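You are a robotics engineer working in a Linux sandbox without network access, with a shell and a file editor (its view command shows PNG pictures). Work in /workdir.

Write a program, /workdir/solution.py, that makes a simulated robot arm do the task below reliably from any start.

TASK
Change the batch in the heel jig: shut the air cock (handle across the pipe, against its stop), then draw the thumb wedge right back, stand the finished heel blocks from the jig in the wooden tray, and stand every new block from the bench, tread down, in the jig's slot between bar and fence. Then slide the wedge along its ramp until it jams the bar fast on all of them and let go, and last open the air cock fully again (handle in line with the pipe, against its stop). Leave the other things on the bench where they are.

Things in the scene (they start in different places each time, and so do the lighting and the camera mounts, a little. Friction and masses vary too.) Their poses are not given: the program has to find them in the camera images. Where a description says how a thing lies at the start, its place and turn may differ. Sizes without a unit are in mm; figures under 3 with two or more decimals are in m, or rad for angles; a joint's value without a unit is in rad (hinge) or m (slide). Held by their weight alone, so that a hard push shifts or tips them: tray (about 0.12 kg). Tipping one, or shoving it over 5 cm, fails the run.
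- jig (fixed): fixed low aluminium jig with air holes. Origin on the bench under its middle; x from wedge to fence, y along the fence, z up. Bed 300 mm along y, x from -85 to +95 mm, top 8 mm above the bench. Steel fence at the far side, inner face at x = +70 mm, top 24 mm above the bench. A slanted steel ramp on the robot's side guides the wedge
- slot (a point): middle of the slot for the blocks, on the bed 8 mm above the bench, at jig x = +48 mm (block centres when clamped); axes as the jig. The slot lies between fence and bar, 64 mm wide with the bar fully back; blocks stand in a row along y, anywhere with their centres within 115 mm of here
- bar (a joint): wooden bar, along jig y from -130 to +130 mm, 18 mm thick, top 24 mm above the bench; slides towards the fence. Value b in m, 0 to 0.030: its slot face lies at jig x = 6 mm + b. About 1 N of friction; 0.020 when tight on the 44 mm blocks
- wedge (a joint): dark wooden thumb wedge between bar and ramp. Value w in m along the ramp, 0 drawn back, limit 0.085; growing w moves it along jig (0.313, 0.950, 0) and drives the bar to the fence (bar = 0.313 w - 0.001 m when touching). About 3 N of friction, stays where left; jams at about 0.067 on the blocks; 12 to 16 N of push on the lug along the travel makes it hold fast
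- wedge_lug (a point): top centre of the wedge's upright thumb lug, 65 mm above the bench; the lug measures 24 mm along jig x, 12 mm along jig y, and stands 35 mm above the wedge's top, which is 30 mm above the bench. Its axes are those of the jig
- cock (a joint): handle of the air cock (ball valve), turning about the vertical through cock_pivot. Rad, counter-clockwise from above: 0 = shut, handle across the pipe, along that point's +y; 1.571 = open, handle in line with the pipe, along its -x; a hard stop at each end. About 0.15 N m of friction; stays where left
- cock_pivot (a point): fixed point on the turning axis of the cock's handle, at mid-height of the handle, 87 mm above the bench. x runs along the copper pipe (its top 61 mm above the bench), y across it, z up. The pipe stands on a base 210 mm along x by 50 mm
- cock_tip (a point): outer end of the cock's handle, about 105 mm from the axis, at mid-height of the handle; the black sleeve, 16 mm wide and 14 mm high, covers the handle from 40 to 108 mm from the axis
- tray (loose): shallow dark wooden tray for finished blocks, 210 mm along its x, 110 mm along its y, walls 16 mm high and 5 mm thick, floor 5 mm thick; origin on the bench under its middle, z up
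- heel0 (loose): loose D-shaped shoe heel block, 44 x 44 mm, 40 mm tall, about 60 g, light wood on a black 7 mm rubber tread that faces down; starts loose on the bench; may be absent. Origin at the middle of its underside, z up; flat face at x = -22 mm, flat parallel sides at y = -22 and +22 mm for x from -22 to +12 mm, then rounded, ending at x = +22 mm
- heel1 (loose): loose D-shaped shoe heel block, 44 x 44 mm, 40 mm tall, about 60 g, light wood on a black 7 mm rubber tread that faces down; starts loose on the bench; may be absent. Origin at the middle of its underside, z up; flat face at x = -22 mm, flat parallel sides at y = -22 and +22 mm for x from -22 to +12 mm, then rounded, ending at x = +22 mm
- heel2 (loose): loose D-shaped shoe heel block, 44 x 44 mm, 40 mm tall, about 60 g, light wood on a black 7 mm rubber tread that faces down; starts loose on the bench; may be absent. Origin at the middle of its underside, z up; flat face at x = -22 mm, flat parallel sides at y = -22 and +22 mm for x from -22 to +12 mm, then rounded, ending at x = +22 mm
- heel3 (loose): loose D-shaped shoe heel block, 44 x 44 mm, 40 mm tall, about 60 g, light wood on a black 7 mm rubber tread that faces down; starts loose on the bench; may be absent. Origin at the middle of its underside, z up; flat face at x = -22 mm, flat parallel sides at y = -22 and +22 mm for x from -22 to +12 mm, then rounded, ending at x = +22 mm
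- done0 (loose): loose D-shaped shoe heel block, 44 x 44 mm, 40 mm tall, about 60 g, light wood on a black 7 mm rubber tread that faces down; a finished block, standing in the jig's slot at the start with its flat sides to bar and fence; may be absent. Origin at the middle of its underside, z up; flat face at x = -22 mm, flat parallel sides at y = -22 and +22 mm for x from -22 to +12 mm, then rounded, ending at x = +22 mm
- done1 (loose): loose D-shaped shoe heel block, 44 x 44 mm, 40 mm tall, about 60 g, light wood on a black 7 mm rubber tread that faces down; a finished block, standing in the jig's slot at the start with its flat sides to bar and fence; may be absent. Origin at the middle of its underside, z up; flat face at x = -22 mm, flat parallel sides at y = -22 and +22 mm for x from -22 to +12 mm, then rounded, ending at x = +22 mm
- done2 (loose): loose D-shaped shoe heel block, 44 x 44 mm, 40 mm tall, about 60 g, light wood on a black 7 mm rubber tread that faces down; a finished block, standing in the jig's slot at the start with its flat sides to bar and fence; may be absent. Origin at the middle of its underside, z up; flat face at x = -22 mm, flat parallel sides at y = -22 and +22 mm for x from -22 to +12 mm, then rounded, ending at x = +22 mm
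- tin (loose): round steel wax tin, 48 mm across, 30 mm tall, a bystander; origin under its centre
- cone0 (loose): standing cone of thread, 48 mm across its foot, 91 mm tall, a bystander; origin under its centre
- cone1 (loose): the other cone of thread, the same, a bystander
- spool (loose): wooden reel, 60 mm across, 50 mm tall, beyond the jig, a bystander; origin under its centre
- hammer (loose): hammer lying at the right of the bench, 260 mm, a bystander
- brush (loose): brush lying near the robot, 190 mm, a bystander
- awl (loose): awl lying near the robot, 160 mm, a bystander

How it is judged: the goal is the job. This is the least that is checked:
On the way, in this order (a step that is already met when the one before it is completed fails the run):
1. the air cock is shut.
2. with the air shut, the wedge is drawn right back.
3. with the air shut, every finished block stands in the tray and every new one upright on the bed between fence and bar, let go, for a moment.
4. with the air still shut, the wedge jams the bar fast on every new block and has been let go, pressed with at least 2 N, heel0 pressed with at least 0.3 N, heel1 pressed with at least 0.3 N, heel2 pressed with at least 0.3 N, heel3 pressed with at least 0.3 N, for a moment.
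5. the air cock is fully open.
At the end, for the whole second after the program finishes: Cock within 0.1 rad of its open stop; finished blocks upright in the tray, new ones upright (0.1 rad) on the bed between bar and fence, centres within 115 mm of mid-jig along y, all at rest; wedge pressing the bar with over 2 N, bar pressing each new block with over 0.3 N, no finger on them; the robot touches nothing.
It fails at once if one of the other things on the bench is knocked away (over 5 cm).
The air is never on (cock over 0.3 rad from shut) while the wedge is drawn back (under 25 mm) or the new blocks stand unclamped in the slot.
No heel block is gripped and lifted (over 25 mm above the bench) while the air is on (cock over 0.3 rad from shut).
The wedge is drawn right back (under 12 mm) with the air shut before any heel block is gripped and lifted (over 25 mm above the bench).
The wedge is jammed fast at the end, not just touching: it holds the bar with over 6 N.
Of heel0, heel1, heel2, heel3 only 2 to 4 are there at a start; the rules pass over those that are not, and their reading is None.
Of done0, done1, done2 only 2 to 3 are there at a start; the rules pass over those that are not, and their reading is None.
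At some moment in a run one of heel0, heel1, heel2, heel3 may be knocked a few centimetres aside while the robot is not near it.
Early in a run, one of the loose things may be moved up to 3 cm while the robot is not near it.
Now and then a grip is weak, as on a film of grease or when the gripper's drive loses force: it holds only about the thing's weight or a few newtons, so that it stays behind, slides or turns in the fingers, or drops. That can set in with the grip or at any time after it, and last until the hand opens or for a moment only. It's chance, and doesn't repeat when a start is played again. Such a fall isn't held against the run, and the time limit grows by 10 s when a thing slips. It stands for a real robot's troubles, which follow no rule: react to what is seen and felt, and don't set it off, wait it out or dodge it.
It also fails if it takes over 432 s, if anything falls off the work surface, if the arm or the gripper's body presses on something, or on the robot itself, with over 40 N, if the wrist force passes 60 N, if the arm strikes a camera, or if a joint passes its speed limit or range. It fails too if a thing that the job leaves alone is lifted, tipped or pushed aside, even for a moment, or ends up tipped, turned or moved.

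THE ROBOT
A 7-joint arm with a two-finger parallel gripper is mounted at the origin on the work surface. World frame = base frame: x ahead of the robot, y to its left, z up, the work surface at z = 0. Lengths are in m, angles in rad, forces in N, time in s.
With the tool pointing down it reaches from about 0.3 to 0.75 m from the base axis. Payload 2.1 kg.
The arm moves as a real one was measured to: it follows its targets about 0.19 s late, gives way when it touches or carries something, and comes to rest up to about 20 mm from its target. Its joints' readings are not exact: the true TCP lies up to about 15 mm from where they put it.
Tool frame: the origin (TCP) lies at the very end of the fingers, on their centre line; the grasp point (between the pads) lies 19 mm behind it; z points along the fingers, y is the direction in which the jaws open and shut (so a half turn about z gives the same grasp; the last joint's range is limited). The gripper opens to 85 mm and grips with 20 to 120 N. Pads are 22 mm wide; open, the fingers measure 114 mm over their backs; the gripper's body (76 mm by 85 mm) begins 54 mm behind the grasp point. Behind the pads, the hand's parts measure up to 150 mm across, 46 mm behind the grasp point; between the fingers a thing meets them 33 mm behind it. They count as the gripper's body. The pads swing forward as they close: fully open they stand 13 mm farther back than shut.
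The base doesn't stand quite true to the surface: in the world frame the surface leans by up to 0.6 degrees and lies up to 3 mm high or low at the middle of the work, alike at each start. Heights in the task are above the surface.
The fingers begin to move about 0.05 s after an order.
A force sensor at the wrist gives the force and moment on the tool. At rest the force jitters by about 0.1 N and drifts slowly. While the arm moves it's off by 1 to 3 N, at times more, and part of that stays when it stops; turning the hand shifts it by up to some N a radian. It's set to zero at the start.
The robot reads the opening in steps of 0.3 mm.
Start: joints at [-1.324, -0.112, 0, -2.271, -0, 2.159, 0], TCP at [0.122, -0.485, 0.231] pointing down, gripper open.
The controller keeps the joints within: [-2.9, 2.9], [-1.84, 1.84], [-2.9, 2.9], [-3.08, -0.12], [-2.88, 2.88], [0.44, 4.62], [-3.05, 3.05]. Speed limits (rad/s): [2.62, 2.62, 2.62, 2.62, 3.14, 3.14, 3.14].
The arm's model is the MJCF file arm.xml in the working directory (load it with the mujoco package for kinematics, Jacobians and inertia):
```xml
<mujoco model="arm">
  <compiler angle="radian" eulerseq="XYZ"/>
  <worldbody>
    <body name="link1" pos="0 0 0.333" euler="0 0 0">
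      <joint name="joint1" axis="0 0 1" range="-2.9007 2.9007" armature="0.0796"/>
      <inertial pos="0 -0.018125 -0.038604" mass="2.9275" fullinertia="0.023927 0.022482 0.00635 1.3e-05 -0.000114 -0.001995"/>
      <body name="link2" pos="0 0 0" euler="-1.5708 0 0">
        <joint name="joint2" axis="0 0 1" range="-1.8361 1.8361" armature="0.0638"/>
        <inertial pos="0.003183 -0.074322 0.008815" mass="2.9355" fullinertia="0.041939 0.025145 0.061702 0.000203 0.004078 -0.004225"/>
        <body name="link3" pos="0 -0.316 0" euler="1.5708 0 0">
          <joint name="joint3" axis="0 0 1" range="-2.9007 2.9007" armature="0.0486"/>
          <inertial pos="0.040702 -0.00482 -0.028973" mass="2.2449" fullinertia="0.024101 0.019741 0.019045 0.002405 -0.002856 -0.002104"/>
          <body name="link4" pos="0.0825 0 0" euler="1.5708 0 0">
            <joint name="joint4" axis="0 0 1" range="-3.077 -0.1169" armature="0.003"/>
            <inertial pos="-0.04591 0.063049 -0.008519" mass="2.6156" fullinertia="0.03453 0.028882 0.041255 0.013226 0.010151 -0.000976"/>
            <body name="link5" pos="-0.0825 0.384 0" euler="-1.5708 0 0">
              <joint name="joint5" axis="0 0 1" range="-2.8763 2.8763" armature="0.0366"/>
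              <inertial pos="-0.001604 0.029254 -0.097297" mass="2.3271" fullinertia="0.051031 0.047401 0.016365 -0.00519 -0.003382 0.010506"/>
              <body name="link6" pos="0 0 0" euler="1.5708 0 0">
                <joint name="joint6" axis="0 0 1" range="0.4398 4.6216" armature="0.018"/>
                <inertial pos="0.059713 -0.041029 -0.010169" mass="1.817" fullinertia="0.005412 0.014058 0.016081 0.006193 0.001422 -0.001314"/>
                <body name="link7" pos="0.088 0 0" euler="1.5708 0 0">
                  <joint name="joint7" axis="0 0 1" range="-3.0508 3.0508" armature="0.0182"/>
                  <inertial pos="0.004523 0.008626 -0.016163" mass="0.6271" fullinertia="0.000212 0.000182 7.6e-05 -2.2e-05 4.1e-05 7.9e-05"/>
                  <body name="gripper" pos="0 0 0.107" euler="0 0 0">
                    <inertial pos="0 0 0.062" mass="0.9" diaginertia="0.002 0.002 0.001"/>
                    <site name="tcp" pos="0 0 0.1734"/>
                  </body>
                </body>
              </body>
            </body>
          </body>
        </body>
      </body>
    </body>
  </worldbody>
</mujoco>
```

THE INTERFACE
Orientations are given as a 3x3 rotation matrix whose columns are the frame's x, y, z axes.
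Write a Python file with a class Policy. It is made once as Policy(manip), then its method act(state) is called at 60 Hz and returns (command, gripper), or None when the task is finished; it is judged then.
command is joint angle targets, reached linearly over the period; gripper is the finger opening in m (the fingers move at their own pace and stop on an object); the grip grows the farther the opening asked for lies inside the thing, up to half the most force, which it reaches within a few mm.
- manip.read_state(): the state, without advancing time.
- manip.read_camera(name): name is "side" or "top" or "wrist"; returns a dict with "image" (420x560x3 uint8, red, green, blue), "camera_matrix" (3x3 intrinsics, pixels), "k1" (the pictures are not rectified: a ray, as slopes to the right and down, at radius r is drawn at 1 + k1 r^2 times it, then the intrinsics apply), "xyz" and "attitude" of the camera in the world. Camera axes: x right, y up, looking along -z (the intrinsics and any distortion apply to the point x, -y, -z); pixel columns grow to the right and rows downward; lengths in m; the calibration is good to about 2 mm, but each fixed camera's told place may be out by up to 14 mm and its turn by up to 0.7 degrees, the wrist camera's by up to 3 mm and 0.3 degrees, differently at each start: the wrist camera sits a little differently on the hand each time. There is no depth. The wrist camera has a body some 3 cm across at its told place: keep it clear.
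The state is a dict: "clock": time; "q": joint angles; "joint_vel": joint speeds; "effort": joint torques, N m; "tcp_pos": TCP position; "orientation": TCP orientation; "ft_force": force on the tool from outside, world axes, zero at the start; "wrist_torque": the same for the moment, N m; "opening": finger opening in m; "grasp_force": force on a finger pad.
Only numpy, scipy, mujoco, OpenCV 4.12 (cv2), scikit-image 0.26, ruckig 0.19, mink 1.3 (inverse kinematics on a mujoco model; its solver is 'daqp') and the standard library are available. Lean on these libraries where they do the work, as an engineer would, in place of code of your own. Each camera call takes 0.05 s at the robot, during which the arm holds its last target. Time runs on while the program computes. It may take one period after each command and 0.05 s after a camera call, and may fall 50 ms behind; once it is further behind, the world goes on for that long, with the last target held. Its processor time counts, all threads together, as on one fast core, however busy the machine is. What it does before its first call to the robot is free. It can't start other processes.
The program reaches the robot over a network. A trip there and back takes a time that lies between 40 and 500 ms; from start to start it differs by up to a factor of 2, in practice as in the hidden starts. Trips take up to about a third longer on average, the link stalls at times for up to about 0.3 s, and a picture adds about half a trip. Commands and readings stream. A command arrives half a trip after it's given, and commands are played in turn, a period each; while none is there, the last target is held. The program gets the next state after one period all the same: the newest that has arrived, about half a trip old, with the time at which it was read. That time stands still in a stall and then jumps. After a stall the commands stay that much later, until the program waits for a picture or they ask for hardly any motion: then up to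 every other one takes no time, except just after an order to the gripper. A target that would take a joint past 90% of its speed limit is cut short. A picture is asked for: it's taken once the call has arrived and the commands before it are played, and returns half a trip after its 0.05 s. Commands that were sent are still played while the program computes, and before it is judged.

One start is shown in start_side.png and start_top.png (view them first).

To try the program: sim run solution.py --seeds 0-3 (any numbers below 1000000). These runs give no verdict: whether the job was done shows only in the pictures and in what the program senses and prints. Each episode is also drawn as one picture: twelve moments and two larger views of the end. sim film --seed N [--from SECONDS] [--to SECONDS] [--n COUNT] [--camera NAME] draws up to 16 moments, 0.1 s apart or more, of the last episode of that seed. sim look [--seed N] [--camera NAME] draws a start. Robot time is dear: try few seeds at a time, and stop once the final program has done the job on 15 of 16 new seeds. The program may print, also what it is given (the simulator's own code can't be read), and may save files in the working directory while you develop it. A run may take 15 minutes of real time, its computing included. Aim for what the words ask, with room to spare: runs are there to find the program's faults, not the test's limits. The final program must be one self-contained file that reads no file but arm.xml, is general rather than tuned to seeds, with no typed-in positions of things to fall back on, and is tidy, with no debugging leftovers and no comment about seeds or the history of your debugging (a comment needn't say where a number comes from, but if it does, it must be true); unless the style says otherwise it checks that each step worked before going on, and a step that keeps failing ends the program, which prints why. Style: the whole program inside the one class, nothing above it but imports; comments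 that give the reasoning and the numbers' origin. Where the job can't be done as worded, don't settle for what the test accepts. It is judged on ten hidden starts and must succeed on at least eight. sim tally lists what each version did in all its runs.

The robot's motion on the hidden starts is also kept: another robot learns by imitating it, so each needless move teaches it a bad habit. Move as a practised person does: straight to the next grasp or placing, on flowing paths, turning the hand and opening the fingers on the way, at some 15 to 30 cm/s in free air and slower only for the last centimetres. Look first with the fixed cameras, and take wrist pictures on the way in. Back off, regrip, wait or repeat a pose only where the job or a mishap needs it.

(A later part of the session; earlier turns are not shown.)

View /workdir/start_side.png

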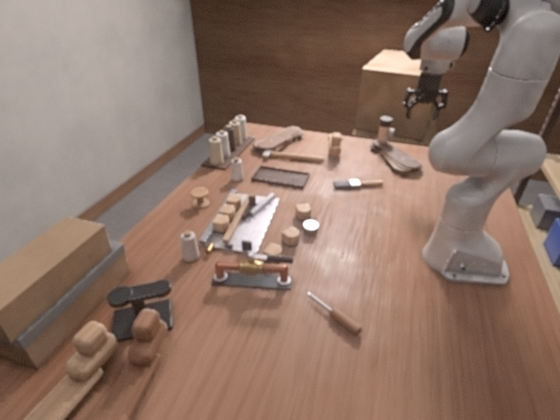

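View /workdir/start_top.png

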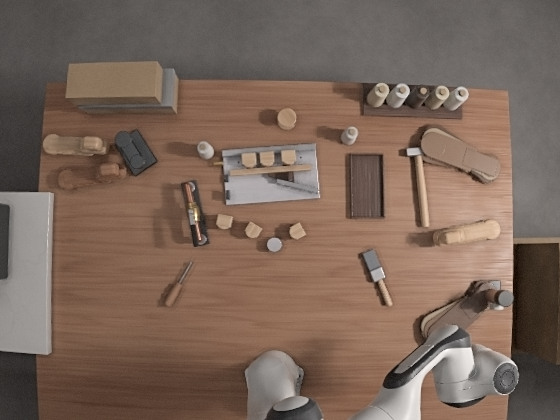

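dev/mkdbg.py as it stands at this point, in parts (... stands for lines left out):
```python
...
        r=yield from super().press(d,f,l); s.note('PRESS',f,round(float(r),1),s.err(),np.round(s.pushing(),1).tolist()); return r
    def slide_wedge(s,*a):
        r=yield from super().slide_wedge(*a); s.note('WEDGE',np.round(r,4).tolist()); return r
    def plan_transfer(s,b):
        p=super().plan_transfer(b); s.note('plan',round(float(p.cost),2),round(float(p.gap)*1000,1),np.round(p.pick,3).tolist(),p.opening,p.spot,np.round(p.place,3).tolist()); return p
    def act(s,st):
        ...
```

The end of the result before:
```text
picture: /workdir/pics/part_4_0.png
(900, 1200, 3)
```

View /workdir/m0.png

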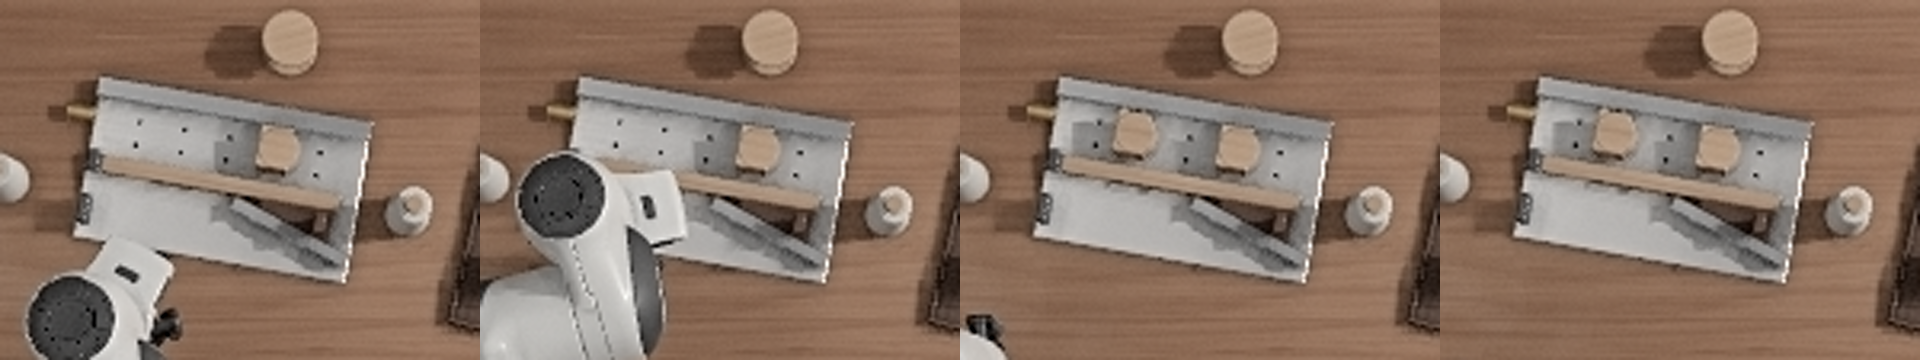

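```bash
cd /workdir; cat > dev/t6.py <<'EOF'
import sys; sys.path[:0]=['dev','.']; from show import *
np.set_printoptions(precision=1,suppress=True)
log,pics,ev,by=load(sys.argv[1]); P=Policy(M()); setup(P,pics[-1],'after',by)
J=np.linalg.inv(P.jig.pose)
for l in log[::3]:
    if float(sys.argv[2])<l[0]['clock']<float(sys.argv[3]): print(round(l[0]['clock'],2),P.apply(J,l[0]['tcp_pos'])*1000,P.apply(J,l[3][:3])*1000,round(l[0]['opening']*1000,1),round(l[0]['grasp_force'],1),round(np.arctan2(*l[0]['orientation'][1::-1,0]),2),l[0]['ft_force'])
EOF
python dev/t6.py -1 53.2 55.9;  sim film --seed 0 --from 53.3 --to 56 --n 16 --camera wrist
```

View /workdir/pics/part_5_0.png

```text
53.23 [-65.   49.4  94.5] [29.1  5.8 91.1] 43.3 20.4 -1.23 [-0.4 -1.  -1.7]
53.26 [-58.6  46.4  94.9] [34.7  3.2 87.2] 43.3 20.4 -1.26 [-1.1 -1.4 -1. ]
53.32 [-43.7  39.4  95.8] [37.9  1.7 82. ] 43.3 20.4 -1.34 [-1.   0.6 -0. ]
53.37 [-30.9  33.4  96.4] [39.4  1.  75.9] 43.3 20.4 -1.4 [-0.5  0.5 -1.3]
53.44 [-11.7  24.4  96.9] [39.8  0.9 69.2] 43.3 20.4 -1.49 [ 0.5 -0.7  0.4]
53.49 [ 0.8 18.5 97. ] [39.9  0.9 62.5] 43.3 20.4 -1.55 [-0.3 -1.5  0.8]
53.53 [10.7 13.9 96.5] [39.8  0.9 56.1] 43.3 20.4 -1.6 [ 3.5 -2.8 -1.8]
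53.6 [24.1  7.5 94.5] [39.8  0.9 50.3] 43.3 20.4 -1.66 [ 2.9 -1.8 -1.5]
53.62 [28.2  5.5 93.2] [39.7  1.  45.3] 43.3 20.4 -1.68 [ 4.4 -1.3  0.3]
53.67 [34.3  2.8 89.4] [39.7  1.  41.2] 43.3 20.4 -1.71 [ 5.  -0.8  1.1]
53.73 [37.8  1.4 84.2] [39.7  1.  37.8] 43.3 20.4 -1.73 [ 3.9 -1.7  0.3]
53.79 [39.5  0.8 75.6] [39.7  1.  35. ] 43.3 20.4 -1.74 [ 3.9 -1.5 -0.3]
53.83 [39.7  0.9 69.7] [39.6  1.  32.7] 43.3 20.4 -1.74 [ 2.4 -1.8 -1.1]
53.88 [39.7  1.1 62.6] [39.6  1.  30.8] 43.3 20.4 -1.74 [ 2.9 -1.8 -1.2]
53.94 [39.7  1.3 54.7] [39.6  1.  29.4] 43.3 20.4 -1.74 [ 3.2 -1.  -1.6]
53.99 [39.7  1.4 48.8] [39.6  1.  28.5] 43.3 20.4 -1.74 [ 2.6 -0.8 -2. ]
54.02 [39.8  1.3 45.3] [39.6  1.  28. ] 43.3 20.4 -1.74 [ 2.7 -0.8 -1.1]
54.08 [39.7  1.3 40.2] [39.6  1.  27.7] 43.3 20.4 -1.74 [ 3.6 -1.2 -1.2]
54.14 [39.7  1.3 36.4] [39.6  1.  27.7] 43.3 20.4 -1.74 [ 2.9 -2.1 -1. ]
54.19 [39.7  1.2 33.8] [39.6  1.  27.7] 43.3 20.4 -1.74 [ 2.5 -1.3 -0.7]
54.24 [39.6  1.2 31.7] [39.6  1.  27.7] 43.3 20.4 -1.74 [ 2.9 -1.  -0.5]
54.27 [39.6  1.2 30.5] [39.6  1.  27.7] 43.3 20.9 -1.74 [ 2.7 -1.5  1.7]
54.35 [39.5  1.1 29.1] [39.6  1.  27.7] 43.3 20.5 -1.74 [ 2.3 -1.   1.8]
54.37 [39.5  1.1 28.9] [39.6  1.  27.7] 43.3 20.4 -1.74 [ 2.4 -0.9  1.8]
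54.42 [39.5  1.1 28.8] [39.6  1.  27.7] 43.3 20.4 -1.74 [ 2.4 -1.1  2.1]
54.49 [39.4  1.1 28.7] [39.6  1.  27.7] 43.3 20.4 -1.74 [ 2.4 -1.2  2.2]
54.53 [39.4  1.1 28.6] [39.6  1.  27.7] 43.3 20.4 -1.74 [ 2.6 -0.8  2.2]
54.59 [39.4  1.1 28.3] [39.6  1.  27.7] 43.3 20.4 -1.74 [ 2.4 -1.2  2.2]
54.64 [39.4  1.1 27.9] [39.6  1.  27.7] 43.6 20.4 -1.74 [ 2.7 -1.2  2.1]
54.68 [39.4  1.1 27.5] [39.6  1.  27.7] 43.6 20.4 -1.74 [ 2.8 -1.1  2.1]
54.73 [39.4  1.1 27.2] [39.6  1.  27.7] 42.8 61.2 -1.74 [-4.5 -0.6 19.8]
54.79 [39.5  1.3 27.1] [39.6  1.  27.8] 49.8 0.0 -1.74 [ 2.9 -1.2  0.2]
54.84 [39.1  1.2 26.1] [39.6  1.  28.5] 53.8 0.0 -1.74 [ 2.9 -1.4 -0.5]
54.9 [38.8  1.2 24.9] [39.6  1.  29.9] 54.1 0.0 -1.74 [ 3.  -1.3 -0.3]
54.94 [38.6  1.1 24.1] [39.6  1.  32.6] 54.1 0.0 -1.74 [ 3.  -1.3 -0.6]
54.99 [38.5  1.1 23.5] [39.7  1.  36.7] 54.1 0.0 -1.74 [ 2.5 -1.1 -0.4]
55.02 [38.5  1.1 23.4] [39.7  0.9 42.1] 54.1 0.8 -1.74 [ 1.4 -1.2  1.3]
55.08 [38.9  1.2 23.7] [39.5  0.7 48.8] 54.1 0.0 -1.74 [ 2.2 -1.1 -0.3]
55.14 [39.6  1.4 24.6] [38.9 -0.1 56.4] 54.1 0.0 -1.74 [ 3.1 -1.6 -1.1]
55.18 [39.9  1.4 26.1] [37.5 -1.8 64.9] 54.1 0.0 -1.74 [ 3.2 -1.  -1.5]
55.23 [40.2  1.5 29.6] [35.1 -4.6 74.1] 54.1 0.0 -1.74 [ 2.8 -1.5 -1.6]
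55.27 [40.5  1.5 33.7] [31.5 -8.7 83.9] 54.1 0.0 -1.74 [ 2.5 -1.4 -1.3]
55.33 [40.8  1.6 41.3] [ 27.1 -13.9  94.1] 54.1 0.0 -1.74 [ 3.2 -2.4 -0.4]
55.39 [40.8  1.3 50.5] [ 21.9 -19.8 104.7] 54.1 0.0 -1.74 [ 3.4 -0.9  0.3]
55.44 [40.1  0.4 59.1] [ 16.3 -26.1 115.4] 54.1 0.0 -1.74 [ 3.8 -0.8 -0.4]
55.49 [38.6 -1.3 68.1] [ 10.7 -32.5 126.1] 54.3 0.0 -1.75 [ 3.5 -1.3  0.5]
55.54 [36.5 -3.9 77.1] [  5.2 -38.9 136.6] 54.6 0.0 -1.74 [ 2.9 -0.9 -1.3]
55.59 [33.3 -7.5 86.2] [ -0.  -44.8 146.3] 55.1 0.0 -1.74 [ 4.1 -1.4 -1.2]
55.64 [ 29.2 -12.4  95.5] [ -4.5 -49.9 154.8] 55.7 0.0 -1.74 [ 2.8 -1.5 -1. ]
55.67 [ 26.  -16.1 101.9] [ -8.  -54.  161.5] 56.0 0.0 -1.74 [ 3.6 -1.5  0.1]
55.72 [ 21.7 -21.2 110.1] [-10.5 -56.8 166.2] 56.5 0.0 -1.74 [ 4.1 -1.6 -1.2]
55.78 [ 14.5 -29.9 123.6] [-12.  -58.4 169. ] 57.3 0.0 -1.74 [ 2.1 -0.2 -1.3]
55.84 [  8.1 -37.5 135.6] [-12.6 -59.2 170.2] 58.1 0.0 -1.74 [ 2.2 -0.2  0.6]
55.88 [  3.7 -42.7 143.9] [-12.8 -59.4 170.6] 58.6 0.0 -1.74 [ 2.4 -0.8 -0.4]
picture: /workdir/pics/part_5_0.png
```

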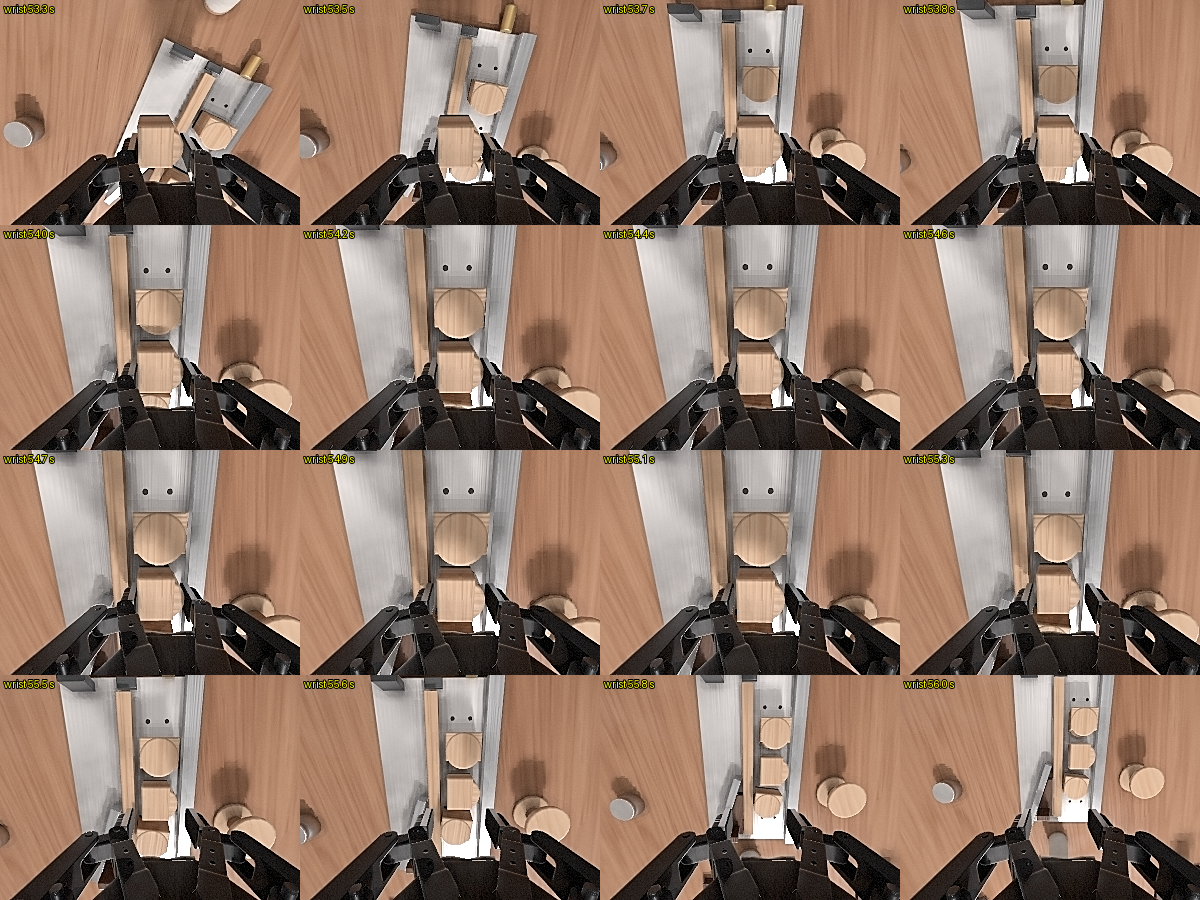

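```bash
cd /workdir; python - <<'EOF'
import sys; sys.path.insert(0,'dev'); from sub import *
# vision
sub('vis',("def look_wrist(self, held=()):","def look_wrist(self):"),
('''[(part, tool) for part in parts]
                            + [(part, tool @ at) for part, at in held])''','''[(part, tool) for part in parts])'''),
('''        return SimpleNamespace(
            pose=pose, matrix''','''        yellow = np.log(g * g / (r * b))
        return SimpleNamespace(
            pose=pose, matrix'''),
("colour=cv2.merge([g, 2 * (r - g), 1.5 * (b - g)]), light=light, yellow=np.log(g * g / (r * b)),","colour=cv2.merge([g, 2 * (r - g), 1.5 * (b - g), 3 * yellow]), light=light, yellow=yellow,"))
sub('find',("spot=None, tumbled=False","placed=False, tumbled=False"),
('''        self.spot(view, self.tray, lambda plan: self.slopes(-plan.of(view.light + 2 * view.yellow), 0.25),
                  lambda draw: self.slopes(draw(self.tray_outline), 1), radius, turns,
                  self.bodies(self.cock))''','''        # Its redder colour tells that rim from the edge of its shadow.
        self.spot(view, self.tray,
                  lambda plan: self.slopes(-plan.of(view.light), 0.3) + self.slopes(-plan.of(view.yellow), 0.05),
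                  lambda draw: 2 * self.slopes(draw(self.tray_outline), 1), radius, turns,
                  self.bodies(self.cock), step)'''),("def spot_tray(self, view, radius, turns):","def spot_tray(self, view, radius, turns, step=0.004):"),
("self.spot_tray(view, 0.05, np.arange(-0.3, 0.31, 0.04))","self.spot_tray(view, 0.05, np.arange(-0.3, 0.31, 0.04))\n        self.spot_tray(view, 0.008, np.arange(-0.04, 0.05, 0.02), 0.0015)"),
("self.bodies(*others)) < 0.25","self.bodies(*others),\n                    reaches=(3, 2, 2)) < 0.25"),
("if other.spot is None and not other.finished:","if not other.placed and not other.finished:"))
cut('find',"            body, tread = (plan.stencil","            score = np.where(far",'''            # Sides in shade take on the bench's colour, so they count for less than what faces up.
            tread = plan.stencil(self.upper_half(self.tread, pose), size)
            body = (0.3 * plan.stencil([(self.wood, pose)], size)
                    + 0.7 * plan.stencil(self.upper_half(self.wood, pose), size)) * (1 - tread)
''')
sub('find',("    def rank_block(",'''    @staticmethod
    def upper_half(part, pose):
        corners = part.corners[part.corners @ pose[2, :3] > 0]
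        return [(SimpleNamespace(corners=corners), pose)] if len(corners) > 2 else []

    def rank_block('''))
cut('find',"    def locate_block","    def locate_neighbours",'''    def locate_block(self, views, block, radius):
        """Find a block near where it was thought to be, searching wider only if the fit is poor."""
        before = block.pose.copy()
        others = self.bodies(*(t for t in self.things() if t is not block))
        tilt, lift = (0.25, 0.008) if block.tumbled else (1e-5, 0.003)
        searches = [(self.standing(4, self.heading(before)), 0.015, 4), (self.standing(30), radius, 4)]
        if block.tumbled:
            searches = [searches[1], (self.lying(), radius, 5)]
        best, block_pose = 0.0, before
        for attitudes, within, count in searches:
            block.pose, starts = before, []
            for score, pose in self.rank_block(views[-1], block, within, attitudes):
                if score < 0.25 or len(starts) == count:
                    break
                if any(np.trace(pose[:3, :3].T @ start) > 2.6 for start in starts):
                    continue
                starts.append(pose[:3, :3])
                # Slide it along the line of sight until it stands on what lies beneath.
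                ray = pose[:3, 3] - views[-1].pose[:3, 3]
                bottom = min(self.apply(pose, part.corners)[:, 2].min() for part in (self.wood, self.tread))
                pose[:3, 3] += ray * (self.floor(pose[:3, 3]) - bottom) / ray[2]
                block.pose = pose
                share = self.fit(views, block, [0.004, 0.004, lift, tilt, tilt, 0.12], others, reaches=(5, 3, 2))
                if share + 0.5 * score > best:
                    best, block_pose = share + 0.5 * score, block.pose
            if best > 1.0 and not block.tumbled:
                break
        block.pose = block_pose if best > 0.7 else before
        return best > 0.7

''')
# motion
sub('move',('''self.holds(width) and self.state["grasp_force"] > 20, 0.9)
        return self.holds(width) and self.state["grasp_force"] > 20''','''self.holds(width) and self.firm(), 0.7)
        return self.holds(width) and self.firm()'''),
('''    def grip(self''','''    def firm(self):
        """A sound grip reads 60 N."""
        return self.state["grasp_force"] > 40

    def grip(self'''),
('''    def stop_and_look(self, held=()):
        yield from self.arrive()
        return self.look_wrist(held)''','''    def stop_and_look(self):
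        yield from self.arrive()
        return self.look_wrist()'''),
('''        points = self.obstacles(carrying)
        points = points[points[:, 2] > 0.025]
''','''        points = self.obstacles(carrying)
        points = points[points[:, 2] > 0.025]
        yield from self.withdraw()
'''))
cut('move',"    def let_go","    def press",'''    def let_go(self, opening, way_out):
        """Take the load off, or the springy arm would lunge as the fingers open; then open them."""
        self.watch = None
        if self.aim[7:].any():
            self.aim = np.r_[self.state["tcp_pos"], self.aim[3:7], 0, 0, 0]
            for _ in range(20):
                yield from self.tick()
        self.order_fingers(opening)
        for _ in range(5):
            yield from self.tick()
        # The next move is planned while the hand still stands, and then begins with this one.
        self.way_out = self.aim[:6] + np.r_[way_out, 0, 0, 0]

    def withdraw(self):
        if self.way_out is not None:
            hand, self.way_out = self.way_out, None
            yield from self.glide(hand)

''')
sub('init',("self.watch = self.cock_halfway = None","self.watch = self.way_out = self.cock_halfway = None\n        self.bar_pushed = False"),("        self.hands = {}\n","        self.hands = [self.build_hand(gap) for gap in range(0, 88, 2)]\n"),
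("    OPEN = 1.571\n","    OPEN = 1.571\n    UP = np.array([0, 0, 1.0])\n"))
cut('geo',"    def hand_parts","    def jig_parts",'''    def build_hand(self, gap):
        """Pads, finger links, body and wrist camera in the tool frame, at an opening in mm."""
        y, z = gap / 2, -1000 * self.pad_setback(gap / 1000)
        knuckle = 63 + 12 * gap / 85
        pad = [(y, z), (y + 9, z), (y + 14.5, z - 15), (y + 14.5, z - 40), (y, z - 40)]
        links = [(y, z - 38), (y + 24, z - 42), (knuckle, -62), (knuckle, -100), (12, -100)]
        return [self.solid([(x, s * a, b) for x in (-half, half) for a, b in side], 1)
                for s in (-1, 1) for side, half in ((pad, 11), (links, 19))] + self.hand_body

    def hand_parts(self, opening):
        return self.hands[round(opening * 500)]

''')
sub('job',('''            yield from self.let_go(0.046)
            yield from self.glide(self.raised(self.aim, 0.04))
''','''            yield from self.let_go(0.046, 0.04 * self.UP)
'''),
('''        # Ease off before opening, or the loaded arm would spring along the lug.
        yield from self.glide(self.on_lug(reached, 0.046), self.FAST, force=np.zeros(3))
        yield from self.arrive()
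        yield from self.let_go(0.04)
        yield from self.glide(self.raised(self.aim, 0.035))
''','''        yield from self.let_go(0.04, 0.035 * self.UP)
'''),('''            except InterruptedError:
                self.watch = None
        reached''','''            except InterruptedError:
                self.watch = None
                yield from self.glide(force=0.1 * direction)
                yield from self.settle()
        reached'''),("self.JAMMED, 14, 12.5)","self.JAMMED, 15, 13)"),("felt >= 12.5","felt >= 13"),
("        yield from self.glide(self.raised(self.aim, 0.03))\n        yield from self.settle()","        yield from self.withdraw()\n        yield from self.settle()"),
("b.finished and b.spot is None for","b.finished and not b.placed for"),("b.finished == finished and b.spot is None]","b.finished == finished and not b.placed]"),
('''            worst = max((b for b in self.blocks if not b.finished), key=lambda b: abs(
                self.wrap(self.heading(b.pose) - self.heading(self.jig.pose), np.pi / 2)))
            worst.spot, worst.crooked = None, True
''','''            if all(b.placed for b in self.blocks):
                worst = max((b for b in self.blocks if not b.finished), key=self.skew)
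                worst.placed, worst.crooked = False, True
'''))
cut('job',"    def spots(","    def grasps(",'''    def row(self, block):
        """The row a block is to join, as a frame with y along it, and the others' places in it."""
        if block.finished:
            # At 68 mm a finger fits between two blocks, and the end ones are 10 mm from the walls.
            frame, pitch, end = self.tray.pose @ self.frame(z=0.025, yaw=np.pi / 2), 0.068, 0.069
        else:
            middle = (0.006 + max(0, self.jig.joints[0]) + 0.070) / 2
            frame, pitch, end = self.jig.pose @ self.frame(middle, 0, 0.028), 0.057, 0.104
        batch = [b for b in self.blocks if b.finished == block.finished and b is not block]
        places = self.apply(np.linalg.inv(frame), [b.pose[:3, 3] for b in batch])
        taken = [y for x, y, _ in places if abs(x) < 0.04 and abs(y) < end + 0.05]
        return SimpleNamespace(frame=frame, pitch=pitch, end=end, taken=taken, count=len(batch) + 1)

    @staticmethod
    def row_fills(row, y):
        """Whether, with a block at y, the rest of its batch can still be put in with 8 mm gaps."""
        taken = [*row.taken, y]
        for place in np.arange(-row.end, row.end + 0.001, 0.002):
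            if np.abs(np.subtract(taken, place)).min() > 0.052:
                taken.append(place)
        return len(taken) >= row.count

    def next_spot(self, block):
        """Rows fill from +y, the camera's side of the hand, and give way to a block that has shifted."""
        row = self.row(block)

        def gap(y):
            return np.abs(np.subtract(row.taken, y)).min(initial=1)
        even = row.pitch * ((row.count - 1) / 2 - np.arange(row.count))
        wanted = next((y for y in even if gap(y) > row.pitch / 2), 0)
        options = sorted([wanted, *np.arange(-row.end, row.end + 0.001, 0.003)], key=lambda y: (
            abs(y - wanted) + 1.5 * max(0, row.pitch - gap(y)) + 100 * max(0, 0.05 - gap(y))))
        y = next((y for y in options if gap(y) > 0.05 and self.row_fills(row, y)), options[0])
        return self.apply(row.frame, [0, y, 0])

    def skew(self, block):
        return abs(self.wrap(self.heading(block.pose) - self.heading(self.jig.pose), np.pi / 2))

    def stands_well(self, block):
        """Upright on the floor of its place, with room left for the rest; in the slot also square."""
        row = self.row(block)
        x, y, z = self.apply(np.linalg.inv(row.frame), block.pose[:3, 3])
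        inside = abs(x) < 0.03 and abs(y) < 0.08 if block.finished else abs(x) < 0.014 and abs(y) < 0.109
        return (inside and abs(z) < 0.007 and block.pose[2, 2] > np.cos(0.1) and self.row_fills(row, y)
                and (block.finished or self.skew(block) < 0.12))

''')
cut('job',"    def placings(","    def open_places",'''    def placings(self, block, pick, grasp, spot):
        """(cost, is it the block's final place, hand pose) for putting down a block so grasped."""
        options = []
        if abs(grasp[1, 2]) > 0.5:
            # Held by top and tread it can't be stood up, only brought out to where its sides are free.
            pitch, rest_cost = self.wrap(-np.arctan2(grasp[0, 0], -grasp[2, 0]), np.pi / 2), 22
        else:
            pitch, rest_cost = -np.arctan2(grasp[0, 2], -grasp[2, 2]), 10     # with the block upright
            if abs(pitch) > 0.9:
                pitch, rest_cost = self.wrap(pitch, np.pi / 2), 16            # a quarter turn for now
            elif block.finished:
                options = [(0, True, spot, self.heading(self.tray.pose) + k * np.pi / 2) for k in range(4)]
            else:
                options = [(1.5 * k, True, spot, self.over_jig(np.zeros(3))[3] + k * np.pi) for k in range(2)]
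        options += [(rest_cost, False, point, pick[3]) for point in self.open_places(block)]
        for cost, final, point, yaw in options:
            yaw = self.nearest_yaw(point, yaw, 2 * np.pi, pick[3])
            if yaw is not None:
                tool = self.tool_frame([0, 0, 0, yaw, pitch, 0])
                tool[:3, 3] = point - tool[:3, :3] @ grasp[:3, 3]
                if self.wrist_fits(tool):
                    yield cost + 0.5 * abs(yaw - pick[3]), final, np.r_[tool[:3, 3], yaw, pitch, 0]

    @staticmethod
    def crowding(gap):
        """Cost of passing something with under 6 mm to spare."""
        return 1500 * max(0.0, 0.006 - gap)

    def plan_placing(self, block, pick, grasp, spot, points, bound=np.inf):
        best = SimpleNamespace(cost=bound, place=None)
        for cost, final, place in sorted(self.placings(block, pick, grasp, spot), key=lambda option: option[0]):
            if cost >= best.cost:
                break
            # Brushing a block that already stands in its place does no harm, so less room will do.
            gap = 0.003 + min(self.clearance(points, self.raised(place, h), 0.052, grasp) for h in (0.002, 0.035))
            if cost + self.crowding(gap) < best.cost:
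                best = SimpleNamespace(cost=cost + self.crowding(gap), gap=gap, final=final, place=place)
        return best

''')
sub('move',("def clearance(self, points, hand, opening, held=()):","def clearance(self, points, hand, opening, grasp=None):"),
('''        """A lower bound on the distance from the hand, and what it holds, to the points."""''','''        """A lower bound on the distance to the points from the hand and the block in its grasp."""
        held = [] if grasp is None else [(self.wood, grasp), (self.tread, grasp)]'''),("+ list(held):","+ held:"))
cut('job',"    def plan_transfer","    def transfer",'''    def plan_transfer(self, block):
        """The cheapest grip and placing: little turning and leaning, and room all the way."""
        points, spot = self.obstacles(block), self.next_spot(block)
        block.rests = None
        best = SimpleNamespace(cost=np.inf)
        for grip_cost, pick in sorted(self.grasps(block), key=lambda option: option[0]):
            if grip_cost >= best.cost:
                break
            grasp = np.linalg.inv(self.tool_frame(pick)) @ block.pose
            ways = []
            for (gate_cost, gate), opening in product(self.gates(pick), (0.064, 0.054)):
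                gap = min(self.clearance(points, pick, opening), self.clearance(points, pick, 0.044),
                          *(self.clearance(points, p, opening) for p in ((pick + gate) / 2, gate)),
                          *(self.clearance(points, self.raised(gate, h), opening, grasp) for h in (0.025, 0.06)))
                ways.append((grip_cost + gate_cost + 0.7 * (opening < 0.06) + self.crowding(gap), gap, gate, opening))
                if ways[-1][0] == grip_cost:
                    break
            cost, gap, gate, opening = min(ways, key=lambda way: way[0])
            placing = self.plan_placing(block, pick, grasp, spot, points, best.cost - cost)
            if placing.place is not None:
                best = SimpleNamespace(cost=cost + placing.cost, gap=min(gap, placing.gap), pick=pick, gate=gate,
                                       opening=opening, grasp=grasp, final=placing.final, place=placing.place)
        if not np.isfinite(best.cost):
            raise RuntimeError("a block lies out of the arm's reach")
        return best

''')
sub('job',('''        block.spot = self.settled_spot(block) if block.tries > 1 and not block.crooked else None
        if block.spot is not None:
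            block.tumbled = False
''','''        if not block.crooked and self.stands_well(block):
            block.placed, block.tumbled = True, False
'''),('''            yield from self.let_go(plan.opening)
            yield from self.glide(plan.gate)
            return
''','''            yield from self.let_go(plan.opening, plan.gate[:3] - plan.pick[:3])
            return
        # The jaws have centred the block; along and down the pads it is where the hand came to rest.
        plan.grasp[[0, 2], 3] = self.apply(np.linalg.inv(self.tool_pose()), block.pose[:3, 3])[[0, 2]]
        plan.weak = False

        def still_held():
            plan.weak |= not self.firm()
            return self.holds(0.044)
'''),("self.watch = lambda: self.holds(0.044)","self.watch = still_held"),
("            self.jig.joints[0], gate = 0.0, gate + shift","            self.jig.joints[0], self.bar_pushed, gate = 0.0, True, gate + shift"))
sub('find',("        self.carry_over(jig, rough, in_jig)\n","        self.carry_over(jig, rough, in_jig)\n        self.bar_pushed = False\n"),
("if self.over(jig, b.pose[:3, 3], self.bed)]","if self.over(jig, b.pose[:3, 3], self.bed)\n                  and b.pose[2, 3] < jig.pose[2, 3] + 0.05]"))
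cut('job',"    def put_down","    def search",'''    def look_before_placing(self, block, plan):
        """With the block in hand: see how it hangs, where its place is, and what stands there."""
        view = yield from self.stop_and_look()
        tool = self.tool_pose()
        block.pose = tool @ plan.grasp
        if plan.weak and self.fit([view], block, [0.003, 0.003, 0.01, 0.15, 0.15, 0.02],
                                  reaches=(14, 10, 7, 5, 3, 2)) > 0.5:
            plan.grasp = np.linalg.inv(tool) @ block.pose
        view.screens = view.screens + self.bodies(block)
        if not (self.locate_tray(view, self.blocks) if block.finished else self.locate_jig(view)):
            print("The block's place isn't clear in the picture; going by the last sight of it.")
        for other in self.blocks:
            if other.placed and other.finished == block.finished and self.in_view(view, other):
                self.locate_block([view], other, 0.045)
        placing = self.plan_placing(block, self.aim, plan.grasp, self.next_spot(block), self.obstacles(block))
        if placing.place is not None:
            plan.place, plan.final = placing.place, placing.final

    def put_down(self, block, plan):
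        # A look is needed while the tray or the bar hasn't been seen as it is now, or when blocks
        # already in the slot may have been knocked along it.
        look = (not self.tray.seen_close if block.finished
                else self.bar_pushed or any(b.placed and not b.finished for b in self.blocks))
        for last in (False, True):
            yield from self.travel(self.raised(plan.place, 0.05), carrying=block)
            if plan.final and (look or plan.weak):
                yield from self.look_before_placing(block, plan)
                if np.abs((plan.place - self.aim[:6])[[0, 1, 3]] / [0.02, 0.02, 0.3]).max() > 1:
                    yield from self.travel(self.raised(plan.place, 0.05), carrying=block)
                yield from self.glide(self.raised(plan.place, 0.048))
            yield from self.glide(self.raised(plan.place, 0.014))
            yield from self.glide(plan.place, self.SLOW)
            felt = yield from self.press(-self.UP, 2.5, 1.0)
            # Bar, fence and the tray's walls stand 11 mm or more above the floor beside them.
            high = self.state["tcp_pos"][2] - plan.place[2]
            if high < 0.008 or last or not plan.final:
                break
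            print(f"A block met something {1000 * high:.0f} mm above its place; looking again.")
            yield from self.glide(self.raised(plan.place, 0.04 + high), force=np.zeros(3))
            plan.weak = True
        standing = self.tool_frame(plan.place) @ plan.grasp
        block.pose = self.frame(*standing[:3, 3], self.heading(standing))
        block.placed = plan.final and high < 0.008 and felt >= 1.0
        block.tumbled, block.crooked = not block.placed, False
        yield from self.let_go(0.054, 0.035 * self.UP)

    def in_view(self, view, block):
        top = self.apply(block.pose, self.lid.points)
        return self.in_sight(view, top, []).mean() > 0.4

''')
cut('job',"    def inspect","    def move_batch",'''    def inspect(self, view, finished):
        """Check by sight that the blocks of one kind stand well; unmark those that don't."""
        batch = [b for b in self.blocks if b.finished == finished]
        seen = [(b, self.locate_block([view], b, 0.045)) for b in batch if self.in_view(view, b)]
        for block, found in seen:
            if not (found and self.stands_well(block)):
                print("A block doesn't look right in its place; taking a closer look.")
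                block.placed, block.tumbled = False, not found
        return all(block.placed for block in batch)

''')
sub('job',('''                yield from self.travel(np.r_[self.apply(self.tray.pose, [0, 0, 0.13]), self.aim[3], 0, 0], 0.064)
                view = yield from self.stop_and_look()
                before = self.tray.pose.copy()
                self.locate_tray(view, self.blocks)
''','''                yield from self.travel(np.r_[self.aim[:2], self.tray.pose[2, 3] + 0.1, self.aim[3], 0, 0], 0.064)
                view = yield from self.stop_and_look()
'''))
s=open('dev/mkdbg.py').read().replace("p.spot,","p.final,"); open('dev/mkdbg.py','w').write(s)
EOF
sh dev/build.sh; cat > dev/t5.py <<'EOF'
import sys; sys.path[:0]=['dev','.']; from show import *
np.set_printoptions(precision=3,suppress=True)
log,pics,ev,by=load(-1); P=Policy(M()); out=[]
for i in (5,7):
    v=setup(P,pics[i],'before',by); print(P.locate_tray(v,P.blocks),P.tray.pose[:3,3],P.heading(P.tray.pose)); out.append(overlay(P,v,pics[i]['shot']['image'],P.things(),3)[300:1000,250:1150])
cv2.imwrite('m0.png',np.hstack(out))
v=setup(P,pics[10],'before',by); b=P.blocks[-1]; b=min(P.blocks,key=lambda b:np.linalg.norm(b.pose[:3,3]-P.state['tcp_pos']))
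print([(round(float(s),2),round(float(P.heading(p)),2)) for s,p in P.rank_block(v,b,.07,P.standing(30))][:8]); print(P.locate_block([v],b,.07),P.heading(b.pose))
EOF
python dev/t5.py; python dev/t3.py | cut -c1-50 | awk '{print $1,$4,$6}' | tr '\n' ';'
```

View /workdir/m1.png

```text
True [ 0.578 -0.276  0.006] -0.24507407801926048
True [ 0.576 -0.272  0.004] -0.24542679056939024
[(0.6, 1.68), (0.58, 1.47), (0.6, 0.0), (0.57, 3.14), (0.56, 1.88), (0.56, -2.93), (0.55, -0.21), (0.55, 0.21)]
True 1.6222541120092975
0 -0.34, DDNNN;1 0.02, DDDNN;2 -0.2, DDNNN;3 0.03, DDDNNN;4 0.04, DDNNNN;5 -0.12, DDDNN;6 0.17, DDDNNN;7 -0.23, DDDNNNN;8 -0.14, DDDNN;9 -0.21, DDDNNN;10 -0.12, DDNNNN;11 -0.01, DDNN;12 -0.0, DDDNNN;13 0.0, DDNNN;14 -0.19, DDNNNN;15 0.14, DDDNNNN;16 0.11, DDNNNN;17 0.02, DDNNNN;18 0.09, DDNNNN;19 -0.02, DDDNN;20 -0.12, DDNNN;21 0.1, DDNNNN;22 -0.21, DDDNNN;23 -0.11, DDDNNNN;24 -0.09, DDDNN;25 0.22, DDDNNNN;26 -0.11, DDDNNN;27 -0.2, DDDNNN;28 -0.22, DDDNNN;29 -0.02, DDDNNNN;30 0.09, DDNNN;31 0.21, DDNN;32 0.04, DDDNNNN;33 -0.27, DDNNNN;34 0.07, DDDNN;35 -0.16, DDDNN;36 -0.1, DDNNNN;37 0.1, DDNNN;38 -0.24, DDNNNN;39 0.09, DDDNN;40 -0.19, DDNNNN;41 0.17, DDNN;42 0.12, DDDNN;43 0.19, DDNN;44 -0.03, DDDNNN;45 0.16, DDNN;46 0.04, DDNNNN;47 0.18, DDDNN;
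```

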